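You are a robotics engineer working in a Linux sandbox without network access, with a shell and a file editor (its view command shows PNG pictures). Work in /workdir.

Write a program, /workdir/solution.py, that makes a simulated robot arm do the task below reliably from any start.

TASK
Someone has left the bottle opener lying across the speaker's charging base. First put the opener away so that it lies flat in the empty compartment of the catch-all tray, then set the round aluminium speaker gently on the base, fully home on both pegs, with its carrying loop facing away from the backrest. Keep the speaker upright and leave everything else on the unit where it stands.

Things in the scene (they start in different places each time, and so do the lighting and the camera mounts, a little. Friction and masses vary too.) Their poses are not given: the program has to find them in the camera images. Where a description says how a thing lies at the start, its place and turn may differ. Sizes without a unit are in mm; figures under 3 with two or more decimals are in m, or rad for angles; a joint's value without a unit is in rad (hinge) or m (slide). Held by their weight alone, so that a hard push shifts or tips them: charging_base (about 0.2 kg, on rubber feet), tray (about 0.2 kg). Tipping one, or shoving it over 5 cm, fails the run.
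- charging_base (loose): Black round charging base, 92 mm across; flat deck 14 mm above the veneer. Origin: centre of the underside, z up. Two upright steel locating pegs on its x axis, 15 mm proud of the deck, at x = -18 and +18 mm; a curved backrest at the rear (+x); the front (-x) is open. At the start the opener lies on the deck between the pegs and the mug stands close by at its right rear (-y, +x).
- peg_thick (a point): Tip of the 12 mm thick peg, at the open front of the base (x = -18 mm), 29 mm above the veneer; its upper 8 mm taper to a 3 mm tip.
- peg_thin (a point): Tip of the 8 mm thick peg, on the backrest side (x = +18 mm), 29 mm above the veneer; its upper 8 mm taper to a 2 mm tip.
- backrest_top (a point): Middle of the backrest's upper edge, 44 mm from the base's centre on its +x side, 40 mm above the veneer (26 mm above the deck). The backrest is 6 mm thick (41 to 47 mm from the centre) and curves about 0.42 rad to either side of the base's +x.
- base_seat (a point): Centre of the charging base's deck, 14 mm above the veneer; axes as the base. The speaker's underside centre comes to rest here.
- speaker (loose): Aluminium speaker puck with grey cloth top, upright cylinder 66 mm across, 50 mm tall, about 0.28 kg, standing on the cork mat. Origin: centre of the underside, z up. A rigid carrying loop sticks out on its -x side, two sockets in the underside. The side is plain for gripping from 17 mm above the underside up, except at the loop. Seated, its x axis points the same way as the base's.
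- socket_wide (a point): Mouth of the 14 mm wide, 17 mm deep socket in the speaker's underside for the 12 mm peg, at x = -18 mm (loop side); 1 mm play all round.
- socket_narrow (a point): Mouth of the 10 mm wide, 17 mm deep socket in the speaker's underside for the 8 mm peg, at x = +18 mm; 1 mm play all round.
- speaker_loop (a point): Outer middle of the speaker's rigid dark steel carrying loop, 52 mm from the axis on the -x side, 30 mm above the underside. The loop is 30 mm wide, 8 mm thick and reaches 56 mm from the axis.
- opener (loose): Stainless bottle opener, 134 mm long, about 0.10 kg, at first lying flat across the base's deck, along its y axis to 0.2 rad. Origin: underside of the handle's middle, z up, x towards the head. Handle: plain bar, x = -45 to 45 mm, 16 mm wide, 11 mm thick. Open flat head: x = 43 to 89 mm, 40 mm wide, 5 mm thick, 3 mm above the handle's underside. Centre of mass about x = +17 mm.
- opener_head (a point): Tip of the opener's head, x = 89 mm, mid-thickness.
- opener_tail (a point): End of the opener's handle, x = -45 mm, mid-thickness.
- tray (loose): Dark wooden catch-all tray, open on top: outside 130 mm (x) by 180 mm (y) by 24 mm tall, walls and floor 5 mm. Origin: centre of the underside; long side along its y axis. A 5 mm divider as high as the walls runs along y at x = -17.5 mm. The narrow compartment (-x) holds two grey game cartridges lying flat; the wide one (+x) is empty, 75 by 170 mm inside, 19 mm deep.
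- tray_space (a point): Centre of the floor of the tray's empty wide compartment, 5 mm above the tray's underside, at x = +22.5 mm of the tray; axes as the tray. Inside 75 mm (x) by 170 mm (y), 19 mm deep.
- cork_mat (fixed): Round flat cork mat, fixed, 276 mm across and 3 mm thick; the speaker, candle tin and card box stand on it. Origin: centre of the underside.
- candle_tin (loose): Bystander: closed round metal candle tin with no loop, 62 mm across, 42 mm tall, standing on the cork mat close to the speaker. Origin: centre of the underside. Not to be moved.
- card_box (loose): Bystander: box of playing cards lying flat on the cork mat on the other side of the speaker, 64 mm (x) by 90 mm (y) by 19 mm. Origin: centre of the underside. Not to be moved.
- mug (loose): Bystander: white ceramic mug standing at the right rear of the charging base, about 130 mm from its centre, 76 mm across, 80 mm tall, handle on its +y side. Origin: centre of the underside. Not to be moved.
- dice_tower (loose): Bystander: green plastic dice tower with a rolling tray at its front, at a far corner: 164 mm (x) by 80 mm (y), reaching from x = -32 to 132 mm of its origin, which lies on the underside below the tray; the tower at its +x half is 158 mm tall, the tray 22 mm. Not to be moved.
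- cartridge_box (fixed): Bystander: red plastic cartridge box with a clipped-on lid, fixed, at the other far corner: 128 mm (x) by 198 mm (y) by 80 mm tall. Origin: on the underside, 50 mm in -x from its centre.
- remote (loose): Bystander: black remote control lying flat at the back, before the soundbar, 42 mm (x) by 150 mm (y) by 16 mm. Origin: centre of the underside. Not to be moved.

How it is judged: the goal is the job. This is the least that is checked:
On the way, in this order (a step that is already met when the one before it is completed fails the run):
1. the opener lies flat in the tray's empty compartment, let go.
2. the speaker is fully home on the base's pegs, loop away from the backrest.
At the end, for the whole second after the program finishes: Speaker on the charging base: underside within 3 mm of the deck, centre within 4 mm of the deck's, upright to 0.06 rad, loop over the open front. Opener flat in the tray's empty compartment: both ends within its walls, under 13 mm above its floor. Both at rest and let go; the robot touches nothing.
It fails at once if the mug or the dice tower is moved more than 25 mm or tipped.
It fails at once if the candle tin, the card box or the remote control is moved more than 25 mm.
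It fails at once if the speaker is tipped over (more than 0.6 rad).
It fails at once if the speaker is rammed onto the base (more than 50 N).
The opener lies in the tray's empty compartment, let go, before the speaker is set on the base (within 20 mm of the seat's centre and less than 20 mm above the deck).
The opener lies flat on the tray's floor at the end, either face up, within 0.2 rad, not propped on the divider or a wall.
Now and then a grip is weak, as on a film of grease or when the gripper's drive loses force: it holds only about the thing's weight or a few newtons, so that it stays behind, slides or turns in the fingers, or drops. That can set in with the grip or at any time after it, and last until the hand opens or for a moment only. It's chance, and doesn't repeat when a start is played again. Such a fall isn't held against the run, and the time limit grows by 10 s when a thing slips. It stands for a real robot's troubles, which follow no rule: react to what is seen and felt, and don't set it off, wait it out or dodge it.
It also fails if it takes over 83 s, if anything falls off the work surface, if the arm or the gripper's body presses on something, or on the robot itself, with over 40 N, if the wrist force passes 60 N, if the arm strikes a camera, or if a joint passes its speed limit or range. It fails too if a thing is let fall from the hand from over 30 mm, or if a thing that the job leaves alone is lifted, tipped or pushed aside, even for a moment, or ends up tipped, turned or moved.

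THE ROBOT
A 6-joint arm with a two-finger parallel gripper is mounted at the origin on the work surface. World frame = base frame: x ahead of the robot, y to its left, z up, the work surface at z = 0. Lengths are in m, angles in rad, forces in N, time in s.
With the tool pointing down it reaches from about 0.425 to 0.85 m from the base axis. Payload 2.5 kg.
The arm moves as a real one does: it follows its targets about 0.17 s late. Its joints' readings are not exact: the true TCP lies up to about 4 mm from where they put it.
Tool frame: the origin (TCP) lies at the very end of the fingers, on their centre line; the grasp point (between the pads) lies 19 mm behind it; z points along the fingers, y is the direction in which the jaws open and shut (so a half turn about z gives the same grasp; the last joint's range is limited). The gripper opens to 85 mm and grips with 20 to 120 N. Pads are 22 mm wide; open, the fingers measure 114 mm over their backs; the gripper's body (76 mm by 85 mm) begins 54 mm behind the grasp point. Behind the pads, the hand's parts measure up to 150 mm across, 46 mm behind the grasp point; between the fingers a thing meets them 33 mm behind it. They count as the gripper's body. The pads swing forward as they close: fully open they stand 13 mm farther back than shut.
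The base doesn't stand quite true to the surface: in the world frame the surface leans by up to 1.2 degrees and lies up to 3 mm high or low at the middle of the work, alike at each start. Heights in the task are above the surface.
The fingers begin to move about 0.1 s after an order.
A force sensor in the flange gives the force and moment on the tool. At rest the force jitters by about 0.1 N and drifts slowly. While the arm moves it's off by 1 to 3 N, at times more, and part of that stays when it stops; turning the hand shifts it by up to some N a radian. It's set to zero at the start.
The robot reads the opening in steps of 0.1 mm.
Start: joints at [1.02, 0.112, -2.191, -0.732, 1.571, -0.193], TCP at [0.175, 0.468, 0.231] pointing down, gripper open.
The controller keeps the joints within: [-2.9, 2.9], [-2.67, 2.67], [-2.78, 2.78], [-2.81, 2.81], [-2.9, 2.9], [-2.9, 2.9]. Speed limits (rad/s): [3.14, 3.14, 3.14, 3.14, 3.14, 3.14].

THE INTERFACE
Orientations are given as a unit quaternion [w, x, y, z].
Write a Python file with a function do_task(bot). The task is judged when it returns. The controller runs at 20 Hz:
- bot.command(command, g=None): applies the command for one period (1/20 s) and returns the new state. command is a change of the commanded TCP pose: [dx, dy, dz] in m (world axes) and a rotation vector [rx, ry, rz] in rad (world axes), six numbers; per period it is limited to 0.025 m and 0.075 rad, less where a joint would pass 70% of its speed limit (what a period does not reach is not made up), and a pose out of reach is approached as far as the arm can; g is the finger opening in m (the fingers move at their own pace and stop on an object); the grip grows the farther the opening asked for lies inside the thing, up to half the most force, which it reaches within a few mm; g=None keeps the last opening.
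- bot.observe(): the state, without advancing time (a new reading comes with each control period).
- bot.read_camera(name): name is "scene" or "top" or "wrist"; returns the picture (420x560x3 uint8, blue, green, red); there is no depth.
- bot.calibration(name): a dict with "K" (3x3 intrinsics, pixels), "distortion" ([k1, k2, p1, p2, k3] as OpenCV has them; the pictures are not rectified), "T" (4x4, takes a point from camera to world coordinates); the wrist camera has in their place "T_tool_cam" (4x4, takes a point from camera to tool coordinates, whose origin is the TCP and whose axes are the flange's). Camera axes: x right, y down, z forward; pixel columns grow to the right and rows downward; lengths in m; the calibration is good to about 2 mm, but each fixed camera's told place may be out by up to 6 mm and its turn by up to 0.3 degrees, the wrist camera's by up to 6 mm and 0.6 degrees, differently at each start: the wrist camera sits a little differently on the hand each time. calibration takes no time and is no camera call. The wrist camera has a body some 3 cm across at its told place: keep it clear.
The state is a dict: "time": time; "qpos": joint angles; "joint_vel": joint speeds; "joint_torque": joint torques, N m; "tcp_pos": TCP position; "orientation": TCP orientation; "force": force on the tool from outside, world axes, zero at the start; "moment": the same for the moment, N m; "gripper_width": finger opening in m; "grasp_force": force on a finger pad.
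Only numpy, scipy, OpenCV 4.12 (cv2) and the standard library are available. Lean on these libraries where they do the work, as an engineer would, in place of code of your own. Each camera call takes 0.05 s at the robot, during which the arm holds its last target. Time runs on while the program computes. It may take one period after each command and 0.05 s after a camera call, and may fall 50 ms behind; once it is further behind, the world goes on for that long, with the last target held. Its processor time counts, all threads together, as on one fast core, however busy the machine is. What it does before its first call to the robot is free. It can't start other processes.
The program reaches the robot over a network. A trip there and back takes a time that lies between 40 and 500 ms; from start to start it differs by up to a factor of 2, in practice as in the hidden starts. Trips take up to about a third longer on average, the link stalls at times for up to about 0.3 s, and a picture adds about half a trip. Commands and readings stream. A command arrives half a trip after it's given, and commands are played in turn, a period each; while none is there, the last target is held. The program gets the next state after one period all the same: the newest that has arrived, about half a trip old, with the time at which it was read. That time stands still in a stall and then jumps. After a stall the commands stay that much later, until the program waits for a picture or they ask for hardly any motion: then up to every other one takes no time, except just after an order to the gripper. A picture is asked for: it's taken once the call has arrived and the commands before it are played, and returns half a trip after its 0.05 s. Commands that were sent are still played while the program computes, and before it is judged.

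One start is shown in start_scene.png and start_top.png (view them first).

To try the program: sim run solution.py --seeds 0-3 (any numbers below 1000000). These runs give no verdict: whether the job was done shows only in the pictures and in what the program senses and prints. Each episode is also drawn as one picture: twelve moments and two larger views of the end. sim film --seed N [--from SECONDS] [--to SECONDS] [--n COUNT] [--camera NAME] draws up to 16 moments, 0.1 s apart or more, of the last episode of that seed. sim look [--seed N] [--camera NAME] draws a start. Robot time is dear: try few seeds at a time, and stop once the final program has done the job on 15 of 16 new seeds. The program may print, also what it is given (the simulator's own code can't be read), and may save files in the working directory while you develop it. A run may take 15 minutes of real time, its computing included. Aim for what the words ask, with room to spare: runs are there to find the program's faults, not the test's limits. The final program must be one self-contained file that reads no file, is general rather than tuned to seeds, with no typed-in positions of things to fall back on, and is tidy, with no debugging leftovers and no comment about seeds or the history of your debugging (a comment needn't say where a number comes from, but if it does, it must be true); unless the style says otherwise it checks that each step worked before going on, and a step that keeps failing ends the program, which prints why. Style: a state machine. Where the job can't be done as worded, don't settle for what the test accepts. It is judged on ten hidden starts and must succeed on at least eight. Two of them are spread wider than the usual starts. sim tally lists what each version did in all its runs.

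```bash
cd /workdir; ls -la; sim --help; nproc; python3 -V
```

View /workdir/start_scene.png

View /workdir/start_top.png

```text
total 660
drwxr-xr-x  3 agent agent   4096 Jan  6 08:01 .
drwxr-xr-x 23 root  root    4096 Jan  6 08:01 ..
drwxr-xr-x  2 agent agent   4096 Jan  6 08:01 pics
-rw-r--r--  1 agent agent 320498 Jan  1  1970 start_scene.png
-rw-r--r--  1 agent agent 339487 Jan  1  1970 start_top.png
usage: sim [-h] {run,look,film,tally} ...

positional arguments:
  {run,look,film,tally}

options:
  -h, --help            show this help message and exit
4
Python 3.13.15
```

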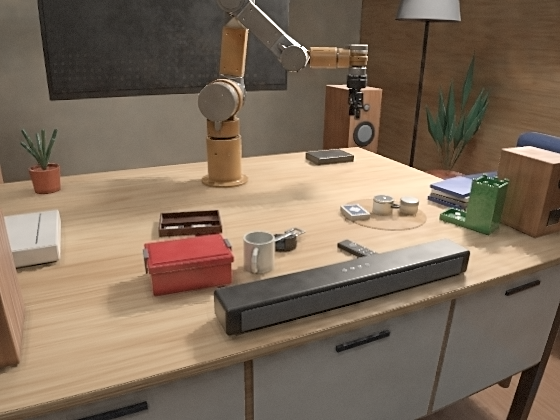

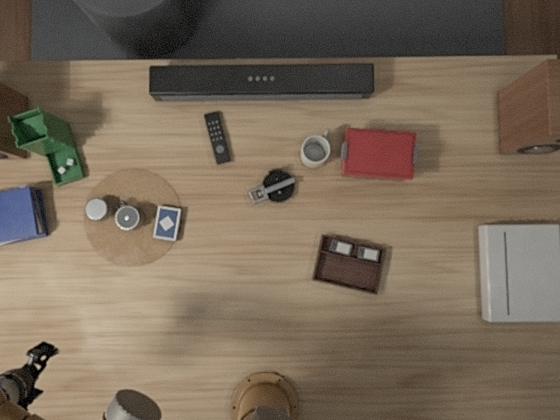

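```bash
cd /workdir; sim run -h; sim look -h; sim film -h; sim tally; ls pics; python3 -c "import scipy,numpy,cv2;print(scipy.__version__,numpy.__version__,cv2.__version__)"; pip list 2>/dev/null
```

```bash
cd /workdir; time sim look --seed 1 --camera top; sim look --seed 1 --camera wrist; ls pics
```

```text
usage: sim run [-h] [--seeds SEEDS] [--film] program

positional arguments:
  program

options:
  -h, --help     show this help message and exit
  --seeds SEEDS
  --film
usage: sim look [-h] [--seed SEED] [--camera CAMERA]

options:
  -h, --help       show this help message and exit
  --seed SEED
  --camera CAMERA
usage: sim film [-h] [--seed SEED] [--from START] [--to STOP] [--n N]
                [--camera CAMERA]

options:
  -h, --help       show this help message and exit
  --seed SEED
  --from START
  --to STOP
  --n N
  --camera CAMERA
no runs yet
1.16.1 2.3.5 4.12.0
```

```text
picture: /workdir/pics/look_1.png
picture: /workdir/pics/look_2.png
look_1.png
look_2.png

real	0m2.045s
user	0m0.035s
sys	0m0.000s
```

View /workdir/pics/look_1.png

View /workdir/pics/look_2.png

```bash
cd /workdir; for s in 2 3 4 5 6 7 8 9 10; do sim look --seed $s --camera top; done; python3 -c "
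import cv2,numpy as np
ims=[cv2.imread(f'pics/look_{i}.png') for i in range(3,12)]
print(ims[0].shape)
cv2.imwrite('m.png',np.vstack([np.hstack(ims[i*3:i*3+3]) for i in range(3)]))"
```

View /workdir/m.png

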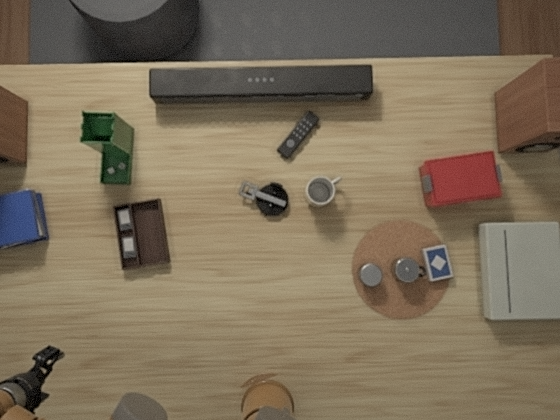

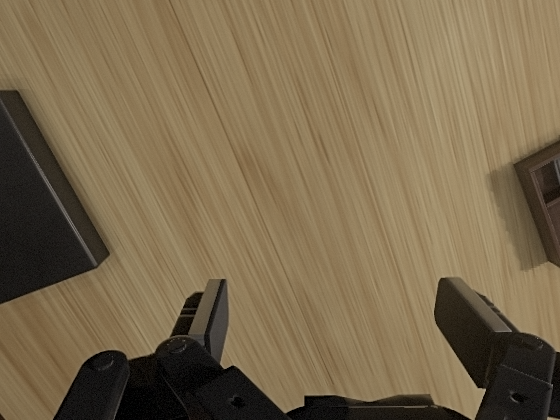

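```text
picture: /workdir/pics/look_3.png
picture: /workdir/pics/look_4.png
picture: /workdir/pics/look_5.png
picture: /workdir/pics/look_6.png
picture: /workdir/pics/look_7.png
picture: /workdir/pics/look_8.png
picture: /workdir/pics/look_9.png
picture: /workdir/pics/look_10.png
picture: /workdir/pics/look_11.png
(420, 560, 3)
```

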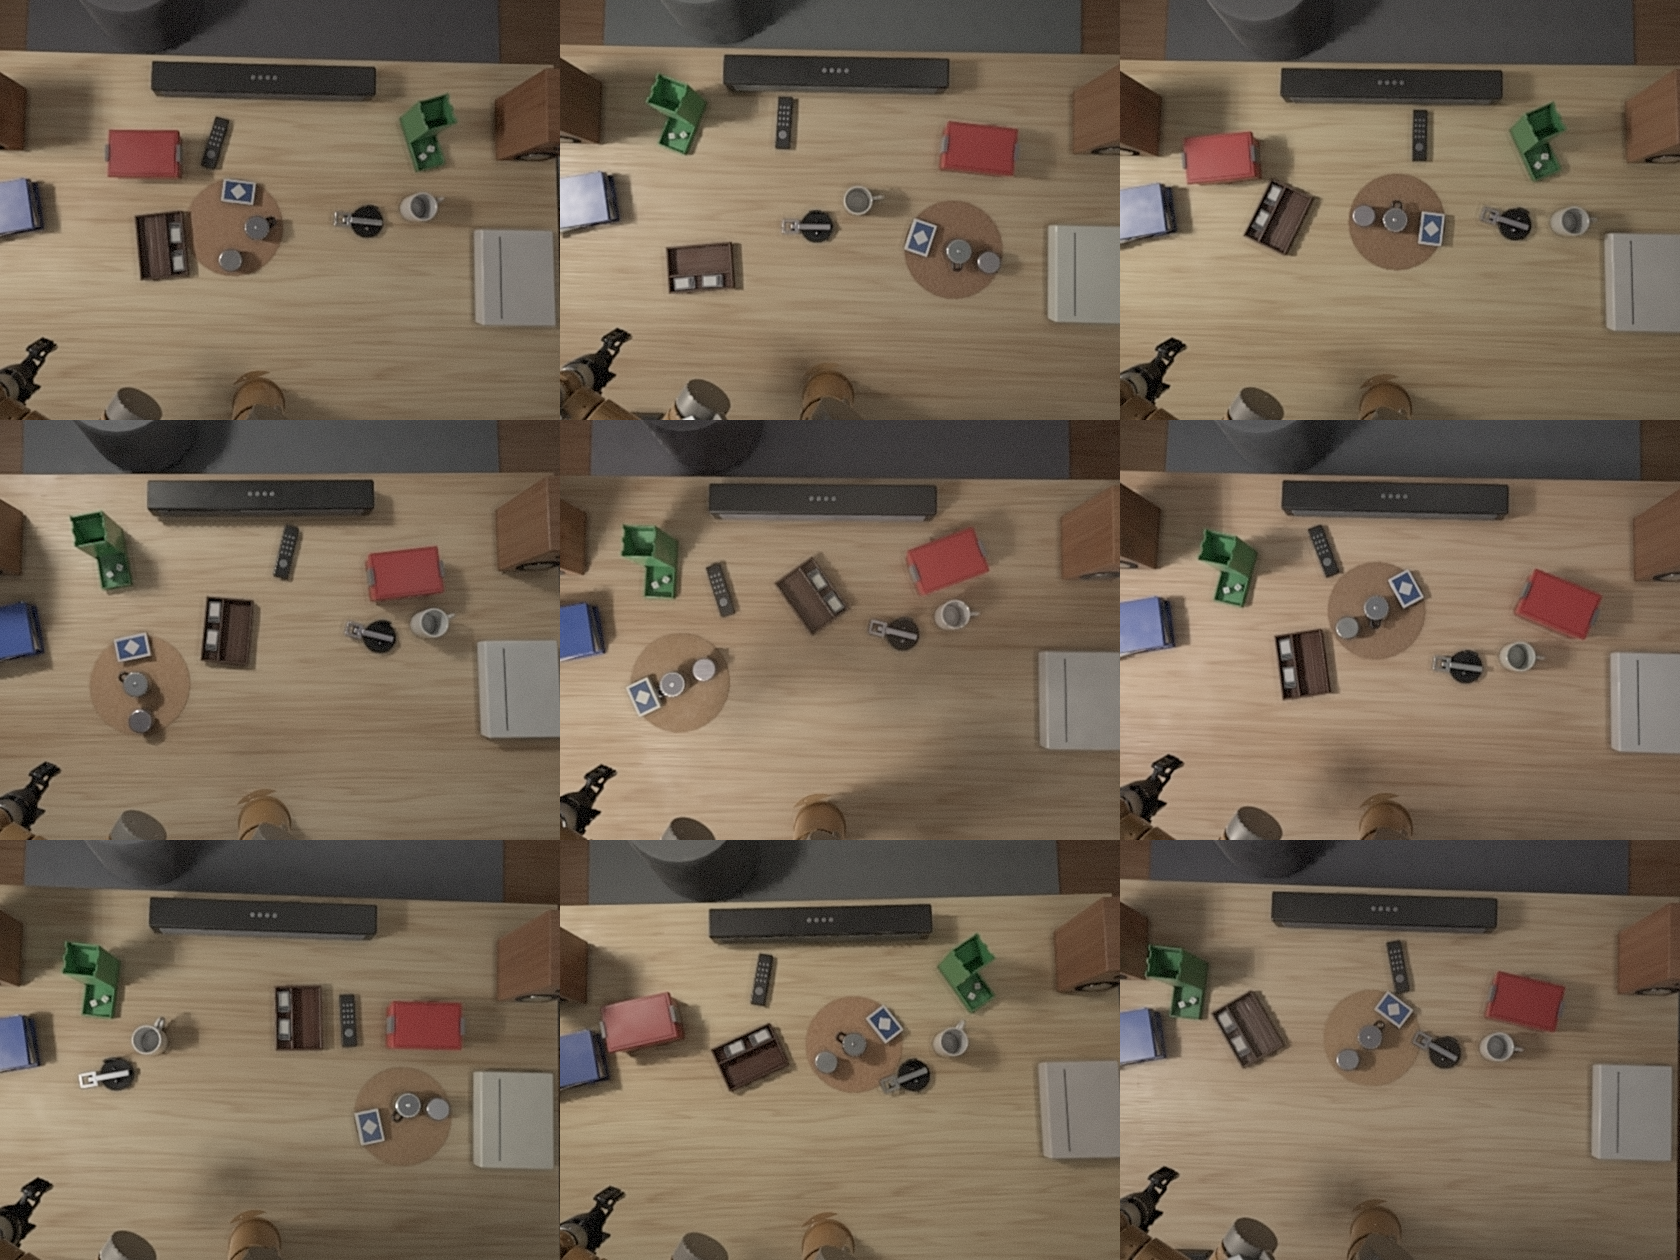

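```bash
cd /workdir; mkdir -p d; cat > p0.py <<'E'
import numpy as np, cv2, pickle, time
def do_task(bot):
    np.set_printoptions(precision=4,suppress=True)
    cal={n:bot.calibration(n) for n in('scene','top','wrist')}
    print(cal); s=bot.observe(); print(s)
    for n in cal:
        im=bot.read_camera(n); print(n,bot.observe()['time']); cv2.imwrite(f'd/p0_{n}.png',im)
    pickle.dump(cal,open('d/cal0.pkl','wb'))
    for i in range(40):
        s=bot.command([0.01*(i<10),0,0,0,0,0],0.0 if i>=5 else None); print(i,round(s['time'],3),s['tcp_pos'],s['force'],s['gripper_width'],s['grasp_force'])
    cv2.imwrite('d/p0_shut.png',bot.read_camera('wrist'))
E
time sim run p0.py --seeds 0
```

```text
seed 0: ran (4.03 s)
  peaks (forces smoothed over 0.04 s; joint_speed as a share of its limit): {'wrist_N': 1.61, 'joint_speed': 0.1}
  printed:
    {'scene': {'K': array([[438.7604,   0.    , 274.9116],
           [  0.    , 438.7604, 210.1929],
           [  0.    ,   0.    ,   1.    ]]), 'distortion': array([-0.0961,  0.    ,  0.    ,  0.    ,  0.    ]), 'T': array([[ 0.4187,  0.3509, -0.8376,  1.5856],
           [ 0.9081, -0.1688,  0.3833, -0.5138],
           [-0.0069, -0.9211, -0.3893,  0.5502],
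           [ 0.    ,  0.    ,  0.    ,  1.    ]])}, 'top': {'K': array([[430.0885,   0.    , 276.5464],
           [  0.    , 430.0885, 212.2154],
           [  0.    ,   0.    ,   1.    ]]), 'distortion': array([0.0114, 0.    , 0.    , 0.    , 0.    ]), 'T': array([[-0.0073, -0.9988,  0.0492,  0.4751],
           [-0.9999,  0.0069, -0.0079, -0.0323],
           [ 0.0075, -0.0492, -0.9988,  1.1969],
           [ 0.    ,  0.    ,  0.    ,  1.    ]])}, 'wrist': {'K': array([[360.7697,   0.    , 280.9345],
           [  0.    , 360.7697, 204.7299],
           [  0.    ,   0.    ,   1.    ]]), 'distortion': array([-0.0352,  0.    ,  0.    ,  0.    ,  0.    ]), 'T_tool_cam': array([[-0.0004, -0.9515, -0.3075,  0.0797],
           [ 1.    , -0.0006,  0.0005, -0.0247],
           [-0.0007, -0.3075,  0.9515, -0.1419],
           [ 0.    ,  0.    ,  0.    ,  1.    ]])}}
    {'time': 0.0, 'qpos': array([ 1.0206,  0.1115, -2.1981, -0.7272,  1.5708, -0.1926]), 'joint_vel': array([ 0.0014, -0.0013, -0.0025, -0.0014, -0.0019,  0.    ]), 'joint_torque': array([ -0.4319, -29.9646,  19.8191,  -5.8045,  -0.0087,   0.0024]), 'tcp_pos': array([0.1729, 0.4648, 0.2271]), 'orientation': array([ 0.0023,  0.8216,  0.57  , -0.0053]), 'force': array([0., 0., 0.]), 'moment': array([-0.0001, -0.001 ,  0.0006]), 'grasp_force': 0.0, 'gripper_width': 0.08544600000000001}
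    scene 0.125
    top 0.2667
    wrist 0.4917
    0 0.533 [0.1729 0.4648 0.2271] [-0.213  -0.1656  0.0183] 0.08544600000000001 0.0
    1 0.575 [0.1729 0.4648 0.2271] [-0.0837 -0.2576 -0.27  ] 0.08544600000000001 0.0
    2 0.625 [0.1728 0.4648 0.2271] [-0.4272 -0.2527 -0.1021] 0.08544600000000001 0.0
    3 0.692 [0.1752 0.465  0.2277] [-3.2187  0.0622 -0.8818] 0.08544600000000001 0.0
    4 0.717 [0.1779 0.4656 0.2285] [-1.9858  0.3407 -1.13  ] 0.08544600000000001 0.0
    5 0.783 [0.1879 0.467  0.2302] [-2.1385  1.0993  0.4113] 0.08544600000000001 0.0
    6 0.842 [0.1983 0.4678 0.2309] [ 0.152  -0.3581 -0.0917] 0.08544600000000001 0.0
    7 0.875 [0.2034 0.4679 0.231 ] [-0.06    0.4726 -0.0024] 0.08544600000000001 0.0
    8 0.942 [0.2128 0.468  0.2308] [-1.429  -0.8583 -0.4111] 0.08544600000000001 0.0
    9 0.983 [0.2198 0.4679 0.2307] [-0.6203  0.0491 -0.9171] 0.083022 0.0
    10 1.025 [0.2271 0.4681 0.2308] [ 0.685   0.7954 -0.1871] 0.077669 0.0
    11 1.092 [0.2397 0.4683 0.231 ] [-0.7899  0.121  -0.1177] 0.068579 0.0
    12 1.133 [0.2478 0.4684 0.231 ] [-0.3873  0.8845 -0.7   ] 0.062721 0.0
    13 1.183 [0.2574 0.4684 0.231 ] [ 0.6698  0.6415 -0.2929] 0.055348 0.0
    14 1.225 [0.2639 0.4682 0.2309] [ 1.5103 -0.4964 -0.2193] 0.049086 0.0
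    15 1.292 [0.2697 0.4681 0.2307] [-0.6104 -0.3898  0.211 ] 0.038784 0.0
    16 1.333 [0.2716 0.4681 0.2307] [-0.5697  0.2768 -0.1234] 0.032219 0.0
    17 1.367 [0.2725 0.468  0.2307] [-0.6159  0.7969 -0.422 ] 0.026866 0.0
    18 1.442 [0.2737 0.4682 0.231 ] [-0.2826  0.5482 -0.5102] 0.014847 0.0
    19 1.475 [0.274  0.4682 0.2311] [-0.4033  0.4704 -0.5028] 0.009696 0.0
    20 1.542 [0.2743 0.4684 0.2313] [-0.3987  0.3692 -0.3068] 0.0007070000000000001 0.0
    21 1.583 [0.2744 0.4684 0.2313] [-0.3282  0.6045 -0.1704] 0.0 0.0
    22 1.642 [0.2745 0.4684 0.2314] [-0.0037  0.3121 -0.1702] 0.0 0.0
    23 1.683 [0.2746 0.4684 0.2314] [-0.3629  0.8378 -0.4877] 0.0 0.0
    24 1.733 [0.2747 0.4684 0.2314] [-0.2957  0.617  -0.6504] 0.0 0.0
    25 1.783 [0.2748 0.4684 0.2314] [-0.5492  0.6655 -0.7343] 0.0 0.0
    26 1.825 [0.2748 0.4684 0.2313] [ 0.0729  0.5269 -0.467 ] 0.0 0.0
    27 1.892 [0.2749 0.4684 0.2313] [ 0.1536  0.6948 -0.6027] 0.0 0.0
    28 1.933 [0.275  0.4684 0.2313] [ 0.1719  0.6646 -0.6294] 0.0 0.0
    29 1.992 [0.275  0.4683 0.2313] [ 0.1946  0.8919 -0.754 ] 0.0 0.0
    30 2.033 [0.275  0.4684 0.2313] [ 0.2394  0.9109 -0.7767] 0.0 0.0
    31 2.092 [0.275  0.4683 0.2313] [ 0.1454  0.6739 -1.048 ] 0.0 0.0
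    32 2.125 [0.2751 0.4683 0.2313] [-0.071   0.7473 -1.0768] 0.0 0.0
    33 2.192 [0.2751 0.4683 0.2313] [-0.0704  0.7413 -1.1607] 0.0 0.0
    34 2.242 [0.2751 0.4683 0.2313] [-0.0817  0.8298 -0.8985] 0.0 0.0
    35 2.292 [0.2751 0.4683 0.2313] [-0.2421  1.0782 -1.1163] 0.0 0.0
    36 2.342 [0.2751 0.4683 0.2313] [ 0.0623  0.9124 -1.0015] 0.0 0.0
    37 2.375 [0.2751 0.4683 0.2313] [-0.0882  0.7661 -1.04  ] 0.0 0.0
    38 2.442 [0.2751 0.4684 0.2313] [-0.1247  0.9228 -1.0303] 0.0 0.0
    39 2.483 [0.2751 0.4683 0.2313] [-0.0988  0.7871 -1.0235] 0.0 0.0
seed 0 drawn, picture: /workdir/pics/film_1_0.png
1 run

real	0m5.592s
user	0m0.022s
sys	0m0.004s
```

```bash
cd /workdir; mkdir -p tops; for s in $(seq 0 47); do f=$(sim look --seed $s --camera top | awk '{print $2}'); mv $f tops/$s.png; done; python3 -c "
import cv2,numpy as np
ims=[cv2.resize(cv2.imread(f'tops/{i}.png')[80:340,40:520],None,fx=1.9,fy=1.9,interpolation=cv2.INTER_CUBIC) for i in (0,8,9,10,11,12)]
cv2.imwrite('m.png',np.vstack([np.hstack(ims[i*2:i*2+2]) for i in range(3)]))
ims=[cv2.imread(f'tops/{i}.png')[70:340,30:530] for i in range(13,37)]
cv2.imwrite('m2.png',np.vstack([np.hstack(ims[i*4:i*4+4]) for i in range(6)]))"
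```

View /workdir/m.png

View /workdir/m2.png

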